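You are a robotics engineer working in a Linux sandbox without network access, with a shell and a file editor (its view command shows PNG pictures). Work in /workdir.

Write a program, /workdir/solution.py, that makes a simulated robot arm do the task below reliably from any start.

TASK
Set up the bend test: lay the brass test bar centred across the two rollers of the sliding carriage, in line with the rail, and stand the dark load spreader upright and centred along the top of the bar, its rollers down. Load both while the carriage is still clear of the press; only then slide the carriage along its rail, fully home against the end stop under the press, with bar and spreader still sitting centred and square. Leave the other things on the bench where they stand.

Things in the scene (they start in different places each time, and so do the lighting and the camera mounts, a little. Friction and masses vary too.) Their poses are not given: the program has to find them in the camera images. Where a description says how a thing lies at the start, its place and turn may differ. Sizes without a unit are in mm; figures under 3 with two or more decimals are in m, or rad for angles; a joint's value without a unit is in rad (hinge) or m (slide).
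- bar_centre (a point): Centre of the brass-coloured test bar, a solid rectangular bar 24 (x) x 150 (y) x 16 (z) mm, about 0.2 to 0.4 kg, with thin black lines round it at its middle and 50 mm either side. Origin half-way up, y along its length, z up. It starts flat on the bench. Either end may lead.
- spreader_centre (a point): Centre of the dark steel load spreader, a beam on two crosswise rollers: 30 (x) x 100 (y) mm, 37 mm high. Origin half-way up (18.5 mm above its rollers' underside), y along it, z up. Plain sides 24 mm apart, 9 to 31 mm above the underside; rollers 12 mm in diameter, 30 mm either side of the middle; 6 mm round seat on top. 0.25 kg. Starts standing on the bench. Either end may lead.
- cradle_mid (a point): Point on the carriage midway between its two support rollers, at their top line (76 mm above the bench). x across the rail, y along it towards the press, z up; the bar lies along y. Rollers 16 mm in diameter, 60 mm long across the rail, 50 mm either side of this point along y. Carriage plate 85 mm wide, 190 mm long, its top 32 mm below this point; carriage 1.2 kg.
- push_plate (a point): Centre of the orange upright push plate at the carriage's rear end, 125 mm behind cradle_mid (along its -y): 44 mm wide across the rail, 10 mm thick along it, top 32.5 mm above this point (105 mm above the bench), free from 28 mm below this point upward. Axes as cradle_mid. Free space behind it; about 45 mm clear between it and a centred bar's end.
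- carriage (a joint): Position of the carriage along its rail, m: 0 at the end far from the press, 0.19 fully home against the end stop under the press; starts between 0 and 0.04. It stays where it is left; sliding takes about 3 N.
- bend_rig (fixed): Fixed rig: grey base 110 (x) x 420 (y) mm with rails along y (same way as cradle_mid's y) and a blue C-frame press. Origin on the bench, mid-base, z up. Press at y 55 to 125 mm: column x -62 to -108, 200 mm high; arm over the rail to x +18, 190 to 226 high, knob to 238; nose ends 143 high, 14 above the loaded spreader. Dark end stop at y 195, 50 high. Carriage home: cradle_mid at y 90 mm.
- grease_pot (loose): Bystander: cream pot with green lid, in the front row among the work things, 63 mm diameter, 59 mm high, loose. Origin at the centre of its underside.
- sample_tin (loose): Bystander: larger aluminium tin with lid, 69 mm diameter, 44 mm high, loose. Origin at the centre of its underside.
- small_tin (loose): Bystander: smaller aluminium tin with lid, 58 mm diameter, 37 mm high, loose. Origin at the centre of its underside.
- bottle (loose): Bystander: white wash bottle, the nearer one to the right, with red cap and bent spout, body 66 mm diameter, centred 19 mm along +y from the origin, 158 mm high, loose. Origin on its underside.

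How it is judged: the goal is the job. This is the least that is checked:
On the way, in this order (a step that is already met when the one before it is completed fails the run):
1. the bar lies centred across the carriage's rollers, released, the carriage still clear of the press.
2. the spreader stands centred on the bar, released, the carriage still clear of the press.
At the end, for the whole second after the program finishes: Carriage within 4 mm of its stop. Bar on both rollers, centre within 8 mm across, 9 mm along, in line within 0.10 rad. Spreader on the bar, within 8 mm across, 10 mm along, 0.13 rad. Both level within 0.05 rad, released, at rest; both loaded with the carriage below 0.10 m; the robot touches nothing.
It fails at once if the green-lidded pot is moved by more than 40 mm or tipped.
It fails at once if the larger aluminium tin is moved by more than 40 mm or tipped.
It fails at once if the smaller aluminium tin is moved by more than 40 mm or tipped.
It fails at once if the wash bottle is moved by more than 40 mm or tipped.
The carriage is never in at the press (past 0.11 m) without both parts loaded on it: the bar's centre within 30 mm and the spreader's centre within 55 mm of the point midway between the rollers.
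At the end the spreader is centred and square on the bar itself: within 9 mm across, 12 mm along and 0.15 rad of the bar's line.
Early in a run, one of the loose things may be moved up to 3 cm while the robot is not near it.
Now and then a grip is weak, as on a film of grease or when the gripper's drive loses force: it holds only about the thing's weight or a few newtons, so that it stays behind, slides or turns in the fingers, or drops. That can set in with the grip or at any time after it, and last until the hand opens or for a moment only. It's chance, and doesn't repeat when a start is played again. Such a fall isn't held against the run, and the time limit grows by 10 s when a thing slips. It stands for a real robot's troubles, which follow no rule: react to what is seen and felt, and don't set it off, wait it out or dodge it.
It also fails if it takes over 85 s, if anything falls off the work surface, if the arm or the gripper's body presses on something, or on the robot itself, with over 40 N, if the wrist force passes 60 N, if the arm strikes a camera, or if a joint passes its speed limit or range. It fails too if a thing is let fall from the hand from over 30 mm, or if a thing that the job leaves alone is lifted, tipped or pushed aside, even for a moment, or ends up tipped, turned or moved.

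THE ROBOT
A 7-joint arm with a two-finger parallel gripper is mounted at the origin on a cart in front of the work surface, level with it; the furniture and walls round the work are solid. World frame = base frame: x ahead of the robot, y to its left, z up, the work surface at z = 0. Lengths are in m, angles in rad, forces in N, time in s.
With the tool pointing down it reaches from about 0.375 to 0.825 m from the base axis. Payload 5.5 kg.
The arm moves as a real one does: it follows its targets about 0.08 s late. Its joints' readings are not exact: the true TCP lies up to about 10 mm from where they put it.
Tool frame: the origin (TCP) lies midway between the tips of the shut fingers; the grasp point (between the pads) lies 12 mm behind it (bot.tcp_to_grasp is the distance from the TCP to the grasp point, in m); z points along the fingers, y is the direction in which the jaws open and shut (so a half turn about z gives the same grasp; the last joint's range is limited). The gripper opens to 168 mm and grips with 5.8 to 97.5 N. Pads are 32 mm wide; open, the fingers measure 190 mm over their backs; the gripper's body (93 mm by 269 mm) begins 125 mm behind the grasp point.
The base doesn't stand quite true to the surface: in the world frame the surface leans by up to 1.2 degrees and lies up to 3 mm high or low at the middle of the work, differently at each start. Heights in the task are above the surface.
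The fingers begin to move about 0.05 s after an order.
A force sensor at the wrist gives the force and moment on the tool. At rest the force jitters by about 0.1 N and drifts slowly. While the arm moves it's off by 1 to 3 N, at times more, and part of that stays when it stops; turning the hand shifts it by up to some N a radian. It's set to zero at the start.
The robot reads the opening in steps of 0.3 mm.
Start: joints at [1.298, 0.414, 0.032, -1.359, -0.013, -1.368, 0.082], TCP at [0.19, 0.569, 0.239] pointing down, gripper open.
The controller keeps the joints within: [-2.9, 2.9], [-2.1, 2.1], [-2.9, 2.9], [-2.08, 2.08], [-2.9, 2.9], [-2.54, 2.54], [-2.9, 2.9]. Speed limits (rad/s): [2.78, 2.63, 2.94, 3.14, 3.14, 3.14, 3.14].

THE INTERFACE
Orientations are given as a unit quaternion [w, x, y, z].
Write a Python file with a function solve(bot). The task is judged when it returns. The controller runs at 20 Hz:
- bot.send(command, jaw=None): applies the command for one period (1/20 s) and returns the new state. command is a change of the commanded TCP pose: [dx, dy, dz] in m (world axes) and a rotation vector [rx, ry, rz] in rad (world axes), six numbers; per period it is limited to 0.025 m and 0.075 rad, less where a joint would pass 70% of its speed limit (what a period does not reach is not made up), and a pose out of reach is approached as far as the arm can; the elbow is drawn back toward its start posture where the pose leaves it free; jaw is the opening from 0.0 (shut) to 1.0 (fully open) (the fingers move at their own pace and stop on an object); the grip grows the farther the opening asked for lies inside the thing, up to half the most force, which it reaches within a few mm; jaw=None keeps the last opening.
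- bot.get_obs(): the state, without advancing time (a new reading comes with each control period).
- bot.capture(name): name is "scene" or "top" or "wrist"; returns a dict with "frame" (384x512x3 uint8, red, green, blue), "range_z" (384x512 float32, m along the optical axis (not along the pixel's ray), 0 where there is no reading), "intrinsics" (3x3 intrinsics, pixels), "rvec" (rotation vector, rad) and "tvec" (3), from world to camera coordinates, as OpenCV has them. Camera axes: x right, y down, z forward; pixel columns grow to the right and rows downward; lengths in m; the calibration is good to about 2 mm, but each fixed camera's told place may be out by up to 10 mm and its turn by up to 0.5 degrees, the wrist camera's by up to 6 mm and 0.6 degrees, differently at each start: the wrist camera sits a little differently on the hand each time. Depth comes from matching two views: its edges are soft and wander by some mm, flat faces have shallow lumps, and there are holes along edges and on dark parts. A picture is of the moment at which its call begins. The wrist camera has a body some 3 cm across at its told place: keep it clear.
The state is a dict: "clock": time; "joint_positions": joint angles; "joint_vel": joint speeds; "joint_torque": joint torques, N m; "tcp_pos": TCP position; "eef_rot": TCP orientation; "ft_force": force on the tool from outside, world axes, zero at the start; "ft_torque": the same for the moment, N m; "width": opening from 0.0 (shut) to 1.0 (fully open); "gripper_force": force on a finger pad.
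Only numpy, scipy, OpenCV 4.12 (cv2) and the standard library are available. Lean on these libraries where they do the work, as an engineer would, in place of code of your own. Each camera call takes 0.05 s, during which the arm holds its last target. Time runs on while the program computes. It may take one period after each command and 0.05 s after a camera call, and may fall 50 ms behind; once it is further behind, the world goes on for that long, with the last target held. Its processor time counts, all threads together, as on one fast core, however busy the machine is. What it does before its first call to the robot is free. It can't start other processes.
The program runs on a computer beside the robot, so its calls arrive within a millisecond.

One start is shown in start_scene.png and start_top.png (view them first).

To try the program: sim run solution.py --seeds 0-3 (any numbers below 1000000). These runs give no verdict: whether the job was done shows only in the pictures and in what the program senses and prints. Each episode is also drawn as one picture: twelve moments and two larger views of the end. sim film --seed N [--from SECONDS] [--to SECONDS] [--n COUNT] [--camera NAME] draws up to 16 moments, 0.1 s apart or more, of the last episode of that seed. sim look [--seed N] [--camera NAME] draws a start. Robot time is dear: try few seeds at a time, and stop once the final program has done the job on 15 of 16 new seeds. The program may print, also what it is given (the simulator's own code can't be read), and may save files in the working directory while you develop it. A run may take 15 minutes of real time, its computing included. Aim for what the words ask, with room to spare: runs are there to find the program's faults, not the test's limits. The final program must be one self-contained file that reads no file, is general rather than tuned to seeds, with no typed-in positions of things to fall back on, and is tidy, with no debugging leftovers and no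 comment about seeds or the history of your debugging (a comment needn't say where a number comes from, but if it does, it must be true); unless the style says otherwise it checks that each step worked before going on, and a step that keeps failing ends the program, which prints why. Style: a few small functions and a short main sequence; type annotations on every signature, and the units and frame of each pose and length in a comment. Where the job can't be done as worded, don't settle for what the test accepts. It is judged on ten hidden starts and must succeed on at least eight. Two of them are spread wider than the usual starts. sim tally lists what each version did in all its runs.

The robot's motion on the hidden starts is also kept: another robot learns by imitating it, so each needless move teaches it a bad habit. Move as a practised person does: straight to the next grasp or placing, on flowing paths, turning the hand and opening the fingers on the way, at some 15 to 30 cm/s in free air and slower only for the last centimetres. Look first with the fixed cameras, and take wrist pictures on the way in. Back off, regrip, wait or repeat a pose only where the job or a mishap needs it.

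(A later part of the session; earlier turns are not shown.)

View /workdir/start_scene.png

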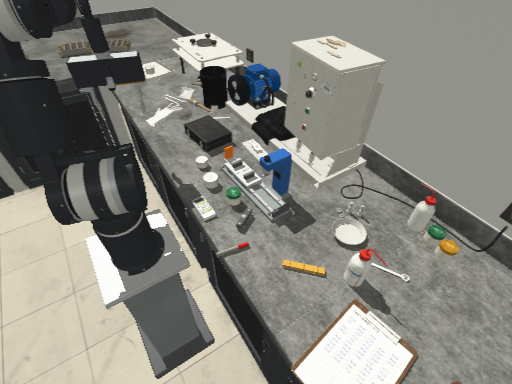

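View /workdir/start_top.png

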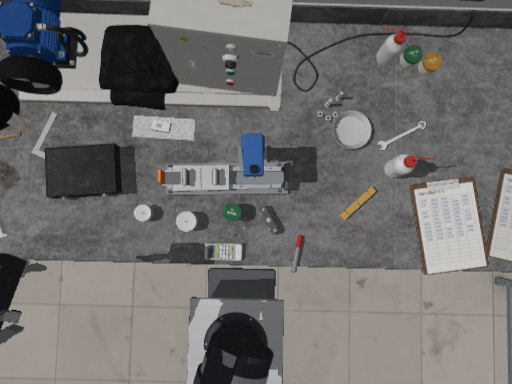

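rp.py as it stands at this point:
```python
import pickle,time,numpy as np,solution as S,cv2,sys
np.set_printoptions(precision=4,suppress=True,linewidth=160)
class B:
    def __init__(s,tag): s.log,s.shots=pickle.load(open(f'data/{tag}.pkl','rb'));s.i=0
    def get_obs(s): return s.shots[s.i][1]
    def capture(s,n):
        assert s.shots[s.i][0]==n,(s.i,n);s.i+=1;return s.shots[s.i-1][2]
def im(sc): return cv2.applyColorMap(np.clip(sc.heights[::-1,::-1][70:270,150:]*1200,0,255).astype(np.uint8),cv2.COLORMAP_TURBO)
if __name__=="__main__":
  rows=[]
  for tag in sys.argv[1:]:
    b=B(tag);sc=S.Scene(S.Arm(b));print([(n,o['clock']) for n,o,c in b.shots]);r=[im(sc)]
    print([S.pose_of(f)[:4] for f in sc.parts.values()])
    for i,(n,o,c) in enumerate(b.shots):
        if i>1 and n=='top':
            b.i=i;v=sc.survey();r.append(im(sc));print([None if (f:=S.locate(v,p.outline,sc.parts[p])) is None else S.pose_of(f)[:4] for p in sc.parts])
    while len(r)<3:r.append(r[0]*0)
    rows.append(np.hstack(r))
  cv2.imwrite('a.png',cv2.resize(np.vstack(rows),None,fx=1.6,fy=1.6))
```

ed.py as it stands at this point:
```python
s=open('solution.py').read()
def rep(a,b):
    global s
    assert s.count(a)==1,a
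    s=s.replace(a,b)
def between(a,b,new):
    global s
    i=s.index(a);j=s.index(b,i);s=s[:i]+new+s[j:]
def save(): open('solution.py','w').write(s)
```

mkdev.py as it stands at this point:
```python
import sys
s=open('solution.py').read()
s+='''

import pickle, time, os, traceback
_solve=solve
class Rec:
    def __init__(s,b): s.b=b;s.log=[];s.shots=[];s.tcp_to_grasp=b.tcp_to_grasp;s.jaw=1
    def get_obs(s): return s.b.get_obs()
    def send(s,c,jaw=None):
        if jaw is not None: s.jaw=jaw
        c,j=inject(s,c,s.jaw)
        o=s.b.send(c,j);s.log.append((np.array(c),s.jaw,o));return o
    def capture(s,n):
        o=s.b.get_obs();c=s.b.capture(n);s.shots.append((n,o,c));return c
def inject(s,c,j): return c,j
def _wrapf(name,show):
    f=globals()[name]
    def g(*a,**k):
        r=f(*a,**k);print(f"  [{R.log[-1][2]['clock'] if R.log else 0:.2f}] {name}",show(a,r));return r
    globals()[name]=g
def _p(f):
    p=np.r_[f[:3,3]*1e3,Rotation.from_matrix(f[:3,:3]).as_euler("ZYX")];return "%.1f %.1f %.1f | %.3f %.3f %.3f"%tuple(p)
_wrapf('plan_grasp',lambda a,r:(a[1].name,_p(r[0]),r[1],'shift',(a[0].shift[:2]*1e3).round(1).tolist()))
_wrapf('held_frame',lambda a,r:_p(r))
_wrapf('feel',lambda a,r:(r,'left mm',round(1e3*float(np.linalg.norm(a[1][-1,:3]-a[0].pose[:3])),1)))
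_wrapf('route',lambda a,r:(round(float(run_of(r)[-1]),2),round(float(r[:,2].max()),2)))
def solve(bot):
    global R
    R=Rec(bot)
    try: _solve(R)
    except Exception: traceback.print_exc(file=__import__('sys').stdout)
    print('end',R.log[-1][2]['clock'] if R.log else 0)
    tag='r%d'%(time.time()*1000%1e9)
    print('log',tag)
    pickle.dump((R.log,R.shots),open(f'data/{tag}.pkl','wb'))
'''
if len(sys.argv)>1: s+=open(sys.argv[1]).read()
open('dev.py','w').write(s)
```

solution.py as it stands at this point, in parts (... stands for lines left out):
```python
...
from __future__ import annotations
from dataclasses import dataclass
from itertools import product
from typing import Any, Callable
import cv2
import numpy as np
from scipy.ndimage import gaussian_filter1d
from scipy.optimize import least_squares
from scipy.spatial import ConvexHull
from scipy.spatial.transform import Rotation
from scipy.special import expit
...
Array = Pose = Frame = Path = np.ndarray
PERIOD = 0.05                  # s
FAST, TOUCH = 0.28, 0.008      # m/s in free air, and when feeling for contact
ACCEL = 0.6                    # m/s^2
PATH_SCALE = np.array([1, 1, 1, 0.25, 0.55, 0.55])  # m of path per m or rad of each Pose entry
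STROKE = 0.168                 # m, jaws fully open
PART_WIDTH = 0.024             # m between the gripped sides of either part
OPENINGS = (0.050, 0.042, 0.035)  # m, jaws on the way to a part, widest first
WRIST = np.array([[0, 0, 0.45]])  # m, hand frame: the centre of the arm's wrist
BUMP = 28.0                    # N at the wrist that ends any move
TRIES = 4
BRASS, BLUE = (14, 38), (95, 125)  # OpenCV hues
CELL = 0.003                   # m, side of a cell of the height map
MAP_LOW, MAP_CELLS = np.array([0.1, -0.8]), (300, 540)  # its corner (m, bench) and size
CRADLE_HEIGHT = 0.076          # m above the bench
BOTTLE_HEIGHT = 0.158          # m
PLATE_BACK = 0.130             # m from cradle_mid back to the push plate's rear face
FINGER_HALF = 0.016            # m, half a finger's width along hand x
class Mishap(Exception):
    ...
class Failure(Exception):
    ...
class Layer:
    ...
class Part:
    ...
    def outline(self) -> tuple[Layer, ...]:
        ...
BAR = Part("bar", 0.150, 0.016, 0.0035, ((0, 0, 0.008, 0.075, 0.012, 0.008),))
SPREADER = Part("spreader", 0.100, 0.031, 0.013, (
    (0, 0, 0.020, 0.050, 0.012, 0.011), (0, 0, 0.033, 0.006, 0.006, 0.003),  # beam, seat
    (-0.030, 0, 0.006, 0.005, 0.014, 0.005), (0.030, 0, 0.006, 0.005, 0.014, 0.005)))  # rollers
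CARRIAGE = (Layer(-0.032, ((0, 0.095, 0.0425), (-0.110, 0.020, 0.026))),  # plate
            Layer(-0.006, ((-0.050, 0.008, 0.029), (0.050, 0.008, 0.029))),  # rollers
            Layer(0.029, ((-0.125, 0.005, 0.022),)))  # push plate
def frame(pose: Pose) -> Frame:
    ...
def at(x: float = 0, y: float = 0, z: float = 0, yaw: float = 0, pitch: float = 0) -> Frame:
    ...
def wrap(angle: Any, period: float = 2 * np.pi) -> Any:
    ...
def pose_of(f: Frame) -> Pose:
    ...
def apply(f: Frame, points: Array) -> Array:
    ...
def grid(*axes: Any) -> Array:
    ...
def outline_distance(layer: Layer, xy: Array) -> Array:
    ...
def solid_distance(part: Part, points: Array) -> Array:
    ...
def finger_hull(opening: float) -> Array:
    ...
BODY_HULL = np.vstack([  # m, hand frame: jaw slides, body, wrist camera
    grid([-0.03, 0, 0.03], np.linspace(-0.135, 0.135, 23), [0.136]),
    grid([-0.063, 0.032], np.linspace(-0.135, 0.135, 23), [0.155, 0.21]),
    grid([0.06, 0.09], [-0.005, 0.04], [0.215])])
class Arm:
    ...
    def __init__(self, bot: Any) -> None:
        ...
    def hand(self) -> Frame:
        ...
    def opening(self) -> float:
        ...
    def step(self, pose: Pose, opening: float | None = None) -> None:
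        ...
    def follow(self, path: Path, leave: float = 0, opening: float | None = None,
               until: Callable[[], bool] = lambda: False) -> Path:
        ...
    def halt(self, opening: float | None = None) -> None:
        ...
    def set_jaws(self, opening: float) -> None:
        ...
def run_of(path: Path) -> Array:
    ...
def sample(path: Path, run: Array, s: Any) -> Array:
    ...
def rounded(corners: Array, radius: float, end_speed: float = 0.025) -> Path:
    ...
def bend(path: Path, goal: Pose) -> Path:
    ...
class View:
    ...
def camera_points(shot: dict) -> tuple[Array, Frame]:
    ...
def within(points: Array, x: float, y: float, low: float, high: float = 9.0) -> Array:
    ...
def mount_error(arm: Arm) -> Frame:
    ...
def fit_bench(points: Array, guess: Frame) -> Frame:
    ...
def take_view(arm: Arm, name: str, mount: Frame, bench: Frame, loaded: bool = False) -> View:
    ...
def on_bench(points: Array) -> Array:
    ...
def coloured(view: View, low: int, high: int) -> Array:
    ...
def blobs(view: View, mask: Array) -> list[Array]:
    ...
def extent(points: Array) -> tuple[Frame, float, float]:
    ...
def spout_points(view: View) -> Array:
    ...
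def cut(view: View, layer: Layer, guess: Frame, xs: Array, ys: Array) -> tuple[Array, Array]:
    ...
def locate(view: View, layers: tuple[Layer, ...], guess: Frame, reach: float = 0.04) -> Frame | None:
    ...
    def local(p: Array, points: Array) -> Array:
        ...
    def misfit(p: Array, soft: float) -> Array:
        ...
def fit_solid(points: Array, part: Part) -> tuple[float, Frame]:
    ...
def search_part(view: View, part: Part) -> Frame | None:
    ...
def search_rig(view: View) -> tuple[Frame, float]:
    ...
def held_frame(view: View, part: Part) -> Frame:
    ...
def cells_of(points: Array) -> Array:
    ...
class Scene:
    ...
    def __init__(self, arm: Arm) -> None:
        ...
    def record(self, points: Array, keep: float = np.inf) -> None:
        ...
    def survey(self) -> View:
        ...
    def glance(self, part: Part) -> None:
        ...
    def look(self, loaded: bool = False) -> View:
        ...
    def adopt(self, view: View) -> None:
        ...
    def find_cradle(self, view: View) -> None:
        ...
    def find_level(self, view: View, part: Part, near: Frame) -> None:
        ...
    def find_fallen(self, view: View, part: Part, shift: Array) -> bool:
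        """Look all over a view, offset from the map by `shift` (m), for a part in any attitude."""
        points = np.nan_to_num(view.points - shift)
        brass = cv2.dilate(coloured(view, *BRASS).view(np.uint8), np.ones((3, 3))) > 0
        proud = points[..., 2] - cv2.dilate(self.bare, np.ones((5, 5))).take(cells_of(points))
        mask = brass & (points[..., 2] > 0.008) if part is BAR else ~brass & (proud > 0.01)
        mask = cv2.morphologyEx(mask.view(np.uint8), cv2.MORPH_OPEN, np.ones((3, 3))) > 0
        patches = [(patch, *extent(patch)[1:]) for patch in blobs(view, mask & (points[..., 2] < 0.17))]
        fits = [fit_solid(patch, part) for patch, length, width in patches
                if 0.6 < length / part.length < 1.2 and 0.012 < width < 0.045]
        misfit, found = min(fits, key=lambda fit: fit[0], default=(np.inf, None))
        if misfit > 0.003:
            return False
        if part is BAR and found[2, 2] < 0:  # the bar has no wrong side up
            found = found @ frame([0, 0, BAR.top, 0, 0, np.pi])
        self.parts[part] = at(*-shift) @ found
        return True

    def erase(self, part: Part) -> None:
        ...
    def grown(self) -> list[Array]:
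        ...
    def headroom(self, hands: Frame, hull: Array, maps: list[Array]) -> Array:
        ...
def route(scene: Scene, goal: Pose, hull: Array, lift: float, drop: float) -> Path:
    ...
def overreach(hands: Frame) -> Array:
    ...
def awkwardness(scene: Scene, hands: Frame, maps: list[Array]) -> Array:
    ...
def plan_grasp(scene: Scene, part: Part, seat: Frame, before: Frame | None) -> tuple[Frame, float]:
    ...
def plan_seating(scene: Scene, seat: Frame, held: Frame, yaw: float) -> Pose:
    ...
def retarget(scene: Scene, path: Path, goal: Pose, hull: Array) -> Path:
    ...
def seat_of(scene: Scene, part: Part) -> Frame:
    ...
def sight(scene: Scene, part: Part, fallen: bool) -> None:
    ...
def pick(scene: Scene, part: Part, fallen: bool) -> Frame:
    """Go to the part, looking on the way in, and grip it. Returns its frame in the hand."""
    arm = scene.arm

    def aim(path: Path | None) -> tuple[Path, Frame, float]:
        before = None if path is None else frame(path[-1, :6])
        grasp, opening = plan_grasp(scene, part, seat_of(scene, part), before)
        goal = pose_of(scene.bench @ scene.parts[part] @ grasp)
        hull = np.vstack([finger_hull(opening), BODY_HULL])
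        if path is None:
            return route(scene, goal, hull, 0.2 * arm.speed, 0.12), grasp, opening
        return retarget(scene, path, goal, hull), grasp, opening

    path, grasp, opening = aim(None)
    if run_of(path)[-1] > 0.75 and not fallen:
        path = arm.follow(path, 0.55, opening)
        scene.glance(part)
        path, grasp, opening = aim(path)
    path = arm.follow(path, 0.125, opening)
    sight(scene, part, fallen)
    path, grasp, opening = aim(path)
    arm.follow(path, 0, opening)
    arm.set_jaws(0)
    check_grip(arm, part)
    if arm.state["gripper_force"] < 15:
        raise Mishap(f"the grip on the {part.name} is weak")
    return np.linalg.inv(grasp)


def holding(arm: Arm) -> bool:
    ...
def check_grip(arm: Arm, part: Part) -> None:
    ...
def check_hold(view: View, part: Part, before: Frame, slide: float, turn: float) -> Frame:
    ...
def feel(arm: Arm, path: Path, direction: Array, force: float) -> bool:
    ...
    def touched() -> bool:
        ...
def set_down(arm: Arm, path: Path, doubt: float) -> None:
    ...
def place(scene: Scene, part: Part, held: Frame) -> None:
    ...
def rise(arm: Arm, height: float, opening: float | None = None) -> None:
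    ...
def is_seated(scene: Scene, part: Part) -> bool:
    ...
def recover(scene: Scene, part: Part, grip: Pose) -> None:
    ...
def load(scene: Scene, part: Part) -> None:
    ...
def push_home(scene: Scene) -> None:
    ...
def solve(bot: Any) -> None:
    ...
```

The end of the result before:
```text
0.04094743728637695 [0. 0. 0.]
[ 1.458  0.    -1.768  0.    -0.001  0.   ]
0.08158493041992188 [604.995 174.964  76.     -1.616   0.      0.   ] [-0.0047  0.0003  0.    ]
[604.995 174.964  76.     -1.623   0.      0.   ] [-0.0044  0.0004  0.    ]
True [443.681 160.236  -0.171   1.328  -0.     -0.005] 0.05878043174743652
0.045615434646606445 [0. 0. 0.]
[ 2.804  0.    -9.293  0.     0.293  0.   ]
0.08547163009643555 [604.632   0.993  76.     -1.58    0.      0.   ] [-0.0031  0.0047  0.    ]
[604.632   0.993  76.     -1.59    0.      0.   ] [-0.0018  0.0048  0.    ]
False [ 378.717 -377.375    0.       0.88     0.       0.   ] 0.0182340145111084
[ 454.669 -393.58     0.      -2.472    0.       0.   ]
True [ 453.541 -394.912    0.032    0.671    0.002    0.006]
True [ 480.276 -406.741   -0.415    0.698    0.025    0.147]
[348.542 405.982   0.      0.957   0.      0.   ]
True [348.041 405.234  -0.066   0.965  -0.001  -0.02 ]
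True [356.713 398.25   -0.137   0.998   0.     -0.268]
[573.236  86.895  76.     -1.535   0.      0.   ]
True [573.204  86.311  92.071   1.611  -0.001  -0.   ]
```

```bash
cd /workdir; sim film --seed 6 --from 2.9 --to 4.4 --n 12 --camera scene; sim film --seed 3 --from 3.1 --to 4.4 --n 12 --camera scene; ls pics; python3 - <<'E'
import cv2,glob
for f in glob.glob('/workdir/pics/part*'): print(f,cv2.imread(f).shape)
E
```

```text
picture: /workdir/pics/part_1_6.png
picture: /workdir/pics/part_2_3.png
film_15_3.png
film_15_4.png
film_15_5.png
film_15_6.png
film_15_7.png
film_15_8.png
film_8_2.png
film_8_3.png
film_9_2.png
part_0_6.png
part_1_6.png
part_2_3.png
/workdir/pics/part_0_6.png (675, 1200, 3)
/workdir/pics/part_2_3.png (675, 1200, 3)
/workdir/pics/part_1_6.png (675, 1200, 3)
```

View /workdir/pics/part_1_6.png

View /workdir/pics/part_2_3.png

```bash
cd /workdir; cat > rp3.py <<'E'
from rp import *
r=[]
for tag in('r215811695','r215792747'):
    b=B(tag);sc=S.Scene(S.Arm(b));a=im(sc);b.i=3;v=sc.look();sc.heights=sc.heights*0;sc.record(S.on_bench(v.points));r.append(np.hstack([a,im(sc),a//2+im(sc)//2]))
cv2.imwrite('a.png',cv2.resize(np.vstack(r),None,fx=1.6,fy=1.6))
E
python3 rp3.py
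```

View /workdir/a.png

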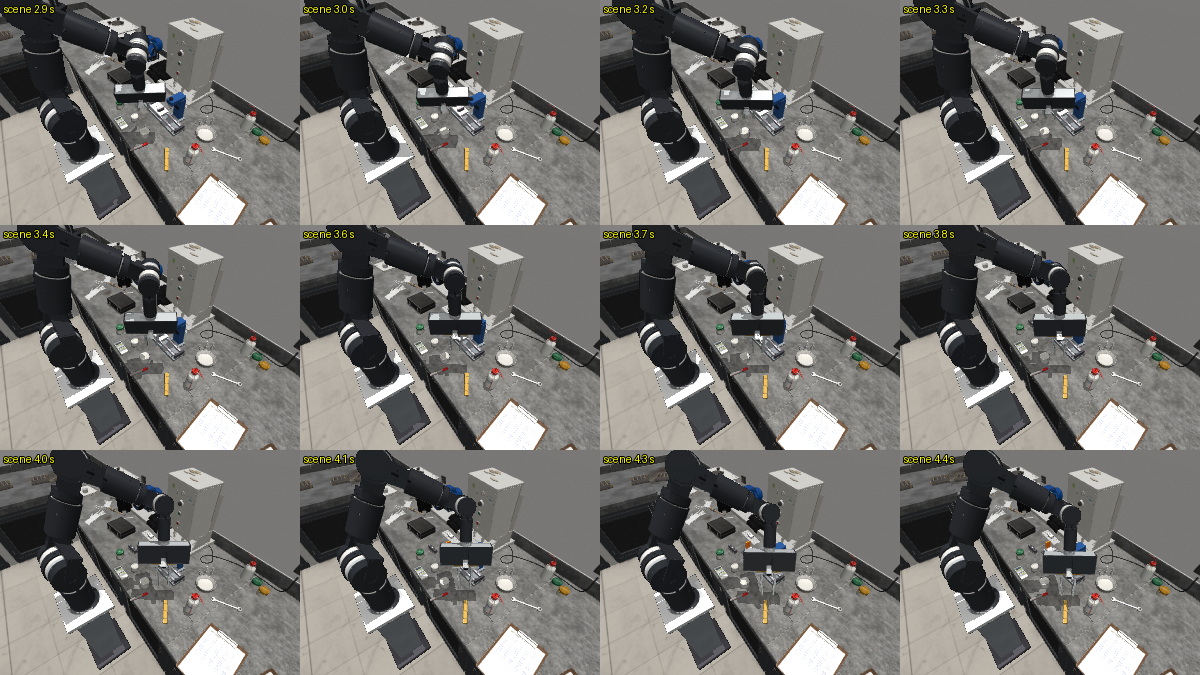

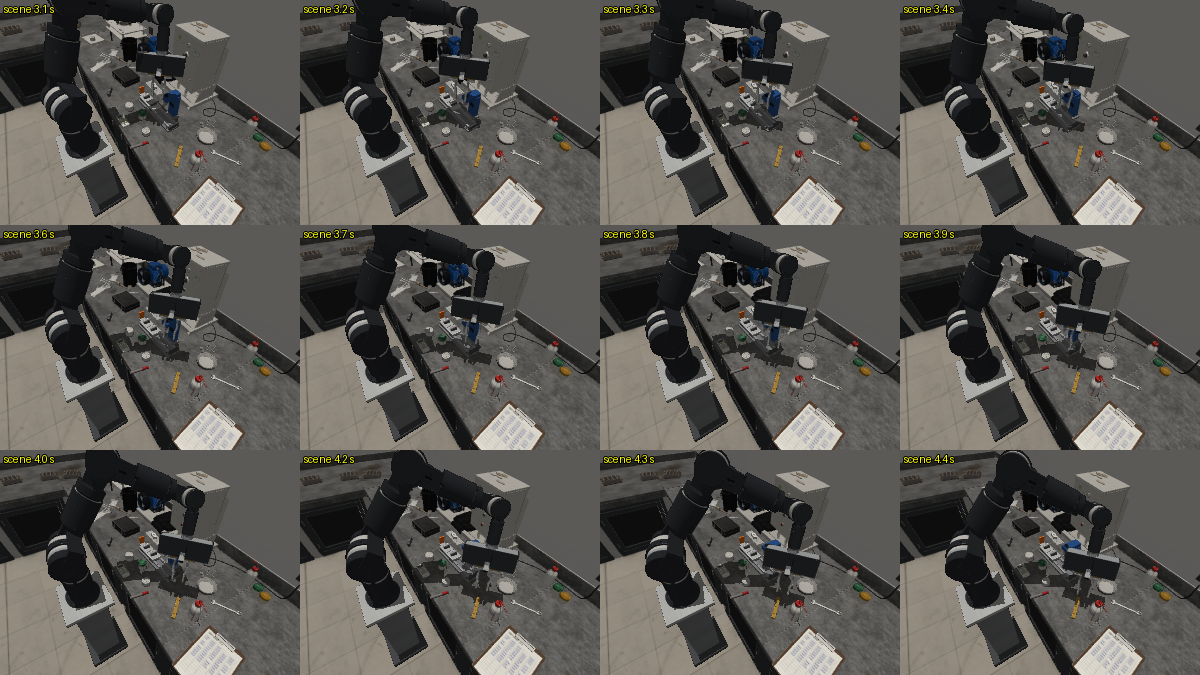

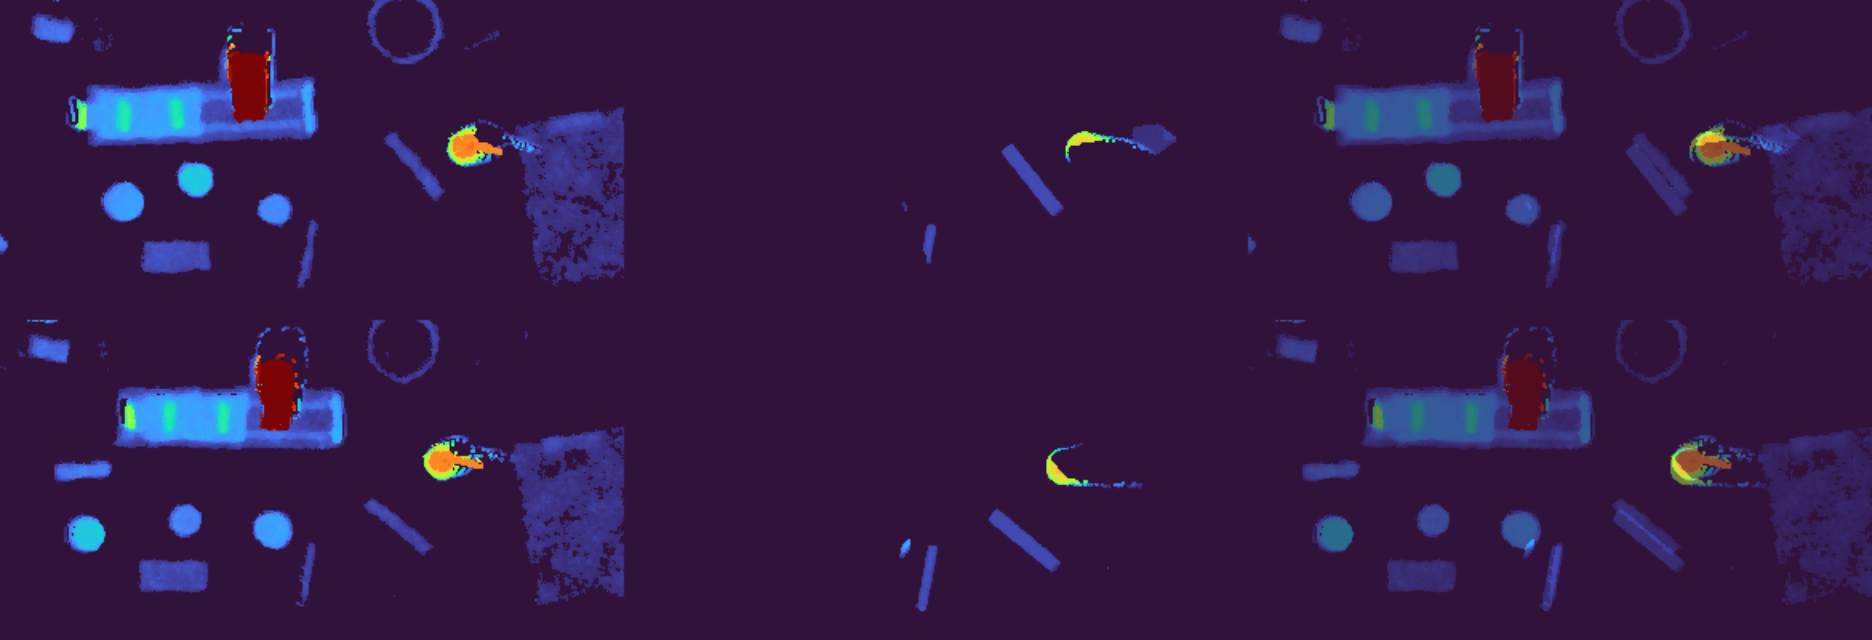

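```bash
cd /workdir; python3 - <<'E'
from ed import *
between('''        if part is BAR and found[2, 2] < 0:''','''        return True

    def erase''','''        roll = pose_of(found)[5]
        kept = wrap(roll, np.pi) if part is BAR else roll  # the bar has no wrong side up
        kept -= np.clip(kept, -0.3, 0.3)  # the pads square up that much roll as they close
        middle = at(z=part.solids[0][2])
        found = found @ middle @ frame([0, 0, 0, 0, 0, kept - roll]) @ np.linalg.inv(middle)
        self.parts[part] = at(*-shift) @ found
''')
rep("arm.follow(path, 0.55, opening)","arm.follow(path, 0.5, opening)")
save()
E
cat >> mkdev.py <<'E'
E
sed -i "s/    print('end',/    print('mingrip',min([o['gripper_force'] for c,j,o in R.log if j==0 and 20<o['width']*168<24.5]+[99]));print('end',/" mkdev.py
python3 mkdev.py; sim run dev.py --seeds 5,6,9,10
```

```text
seed 5: ran (24.9 s)
  peaks (forces smoothed over 0.04 s; joint_speed as a share of its limit): {'wrist_N': 15.61, 'joint_speed': 0.3}
  printed:
      [0.00] plan_grasp ('bar', '0.0 0.0 3.5 | 3.142 0.000 0.000', 0.05, 'shift', [0.0, 0.0])
      [0.00] route (1.32, 0.24)
      [3.25] plan_grasp ('bar', '0.0 0.0 3.5 | 3.142 0.000 0.000', 0.05, 'shift', [0.0, 0.0])
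      [4.70] plan_grasp ('bar', '0.0 0.0 3.5 | 3.142 0.000 0.000', 0.05, 'shift', [-0.6, 3.2])
      [5.95] route (0.89, 0.26)
      [6.30] held_frame 0.4 0.0 -1.9 | 0.000 -0.001 0.000
      [9.10] held_frame 1.0 0.0 -2.0 | 0.000 -0.001 0.000
      [10.55] feel (np.True_, 'left mm', 1.9)
    bar is off by -2.4 mm along, -0.8 mm across, 0.008 rad
      [11.20] plan_grasp ('spreader', '0.0 0.0 13.0 | 3.142 0.000 0.000', 0.05, 'shift', [-4.1, -0.3])
      [11.20] route (0.61, 0.22)
      [13.05] plan_grasp ('spreader', '0.0 0.0 13.0 | 3.142 0.000 0.000', 0.05, 'shift', [-1.2, 3.2])
      [14.30] route (0.62, 0.23)
      [14.65] held_frame 1.1 0.0 -12.7 | 0.000 0.000 0.000
      [16.55] held_frame 1.0 0.0 -12.7 | 0.000 0.001 0.000
      [18.05] feel (np.True_, 'left mm', 1.8)
    spreader is off by -1.0 mm along, -0.2 mm across, -0.001 rad
      [18.70] route (0.2, 0.16)
      [22.65] feel (np.True_, 'left mm', 8.8)
    end stop felt: True, -0.6 mm short of where it was expected
    mingrip 48.577237129211426
    end 23.6
    log r216282346
seed 6: ran (22.9 s)
  peaks (forces smoothed over 0.04 s; joint_speed as a share of its limit): {'wrist_N': 19.76, 'joint_speed': 0.61}
  printed:
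      [0.00] plan_grasp ('bar', '-21.4 -0.0 8.2 | 0.000 -0.300 0.000', 0.05, 'shift', [0.0, 0.0])
      [0.00] route (1.17, 0.24)
      [2.70] plan_grasp ('bar', '-21.4 -0.0 8.2 | 0.000 -0.300 0.000', 0.05, 'shift', [0.0, 0.0])
      [4.10] plan_grasp ('bar', '0.0 0.0 8.2 | 0.000 -0.300 0.000', 0.05, 'shift', [0.0, 0.0])
      [5.40] route (1.01, 0.27)
      [5.75] held_frame -2.2 0.0 -6.3 | 0.000 0.301 0.000
      [9.00] held_frame -1.7 0.0 -6.5 | 0.000 0.301 0.000
      [10.45] feel (np.True_, 'left mm', 2.0)
    bar is off by -1.6 mm along, 0.9 mm across, 0.001 rad
      [11.10] plan_grasp ('spreader', '0.0 0.0 13.0 | 3.142 0.000 0.000', 0.05, 'shift', [-2.8, 4.3])
      [11.10] route (0.41, 0.15)
      [12.20] plan_grasp ('spreader', '0.0 0.0 13.0 | 3.142 0.000 0.000', 0.05, 'shift', [-0.7, 5.7])
      [13.45] route (0.38, 0.17)
      [13.80] held_frame 2.5 0.0 -13.0 | 0.000 -0.000 0.000
      [14.80] held_frame 2.5 0.0 -13.0 | 0.000 -0.000 0.000
      [16.25] feel (np.True_, 'left mm', 2.1)
    spreader is off by -0.7 mm along, -0.3 mm across, 0.003 rad
      [16.90] route (0.2, 0.16)
      [20.65] feel (np.True_, 'left mm', 7.9)
    end stop felt: True, -2.5 mm short of where it was expected
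    mingrip 48.635326623916626
    end 21.6
    log r216277973
seed 9: ran (9.65 s)
  peaks (forces smoothed over 0.04 s; joint_speed as a share of its limit): {'wrist_N': 15.5, 'joint_speed': 0.33}
  printed:
      [0.00] plan_grasp ('bar', '0.0 0.0 3.5 | 0.000 0.000 0.000', 0.05, 'shift', [0.0, 0.0])
      [0.00] route (0.79, 0.24)
      [1.35] plan_grasp ('bar', '0.0 0.0 3.5 | 0.000 0.000 0.000', 0.05, 'shift', [0.0, 0.0])
      [2.70] plan_grasp ('bar', '0.0 0.0 3.5 | 0.000 0.000 0.000', 0.05, 'shift', [0.0, 0.0])
      [3.95] route (0.34, 0.14)
      [4.30] held_frame -1.8 0.0 -3.3 | 0.000 0.000 0.000
      [5.15] held_frame -2.3 0.0 -3.3 | 0.000 0.000 0.000
      [6.45] feel (np.True_, 'left mm', 3.5)
    bar is off by 0.0 mm along, -0.8 mm across, -0.001 rad
    there is no room to grasp the spreader
    stopped: the spreader is lost
    mingrip 48.745978474617004
    end 8.25
    log r216269533
seed 10: ran (22.95 s)
  peaks (forces smoothed over 0.04 s; joint_speed as a share of its limit): {'wrist_N': 26.26, 'joint_speed': 0.24}
  printed:
      [0.00] plan_grasp ('bar', '0.0 0.0 3.5 | 3.142 0.000 0.000', 0.05, 'shift', [0.0, 0.0])
      [0.00] route (1.03, 0.24)
      [2.20] plan_grasp ('bar', '0.0 0.0 3.5 | 3.142 0.000 0.000', 0.05, 'shift', [0.0, 0.0])
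      [3.60] plan_grasp ('bar', '0.0 0.0 3.5 | 3.142 0.000 0.000', 0.05, 'shift', [-2.4, -1.6])
      [4.85] route (0.79, 0.26)
      [5.20] held_frame -0.4 0.0 -2.5 | 0.000 -0.001 0.000
      [7.65] held_frame 0.2 0.0 -2.5 | 0.000 -0.001 0.000
      [9.10] feel (np.True_, 'left mm', 1.9)
    bar is off by 0.0 mm along, -0.8 mm across, 0.004 rad
      [9.75] plan_grasp ('spreader', '-21.4 -0.0 15.4 | 3.142 -0.150 0.000', 0.042, 'shift', [-5.4, -2.9])
      [9.75] route (0.6, 0.24)
      [11.55] plan_grasp ('spreader', '-21.4 -0.0 15.4 | 3.142 -0.150 0.000', 0.05, 'shift', [-16.9, 8.2])
      [12.80] route (0.55, 0.18)
      [13.15] held_frame -25.5 0.0 -11.3 | 0.000 0.155 0.000
      [14.75] held_frame -25.5 0.0 -11.3 | 0.000 0.155 0.000
      [16.20] feel (np.True_, 'left mm', 2.3)
    spreader is off by -0.9 mm along, -0.7 mm across, 0.014 rad
      [16.85] route (0.21, 0.16)
      [20.70] feel (np.True_, 'left mm', 8.3)
    end stop felt: True, -1.6 mm short of where it was expected
    mingrip 48.35533261299133
    end 21.65
    log r216275578
seed 5 drawn, picture: /workdir/pics/film_19_5.png
seed 6 drawn, picture: /workdir/pics/film_19_6.png
seed 9 drawn, picture: /workdir/pics/film_19_9.png
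seed 10 drawn, picture: /workdir/pics/film_19_10.png
4 run
```

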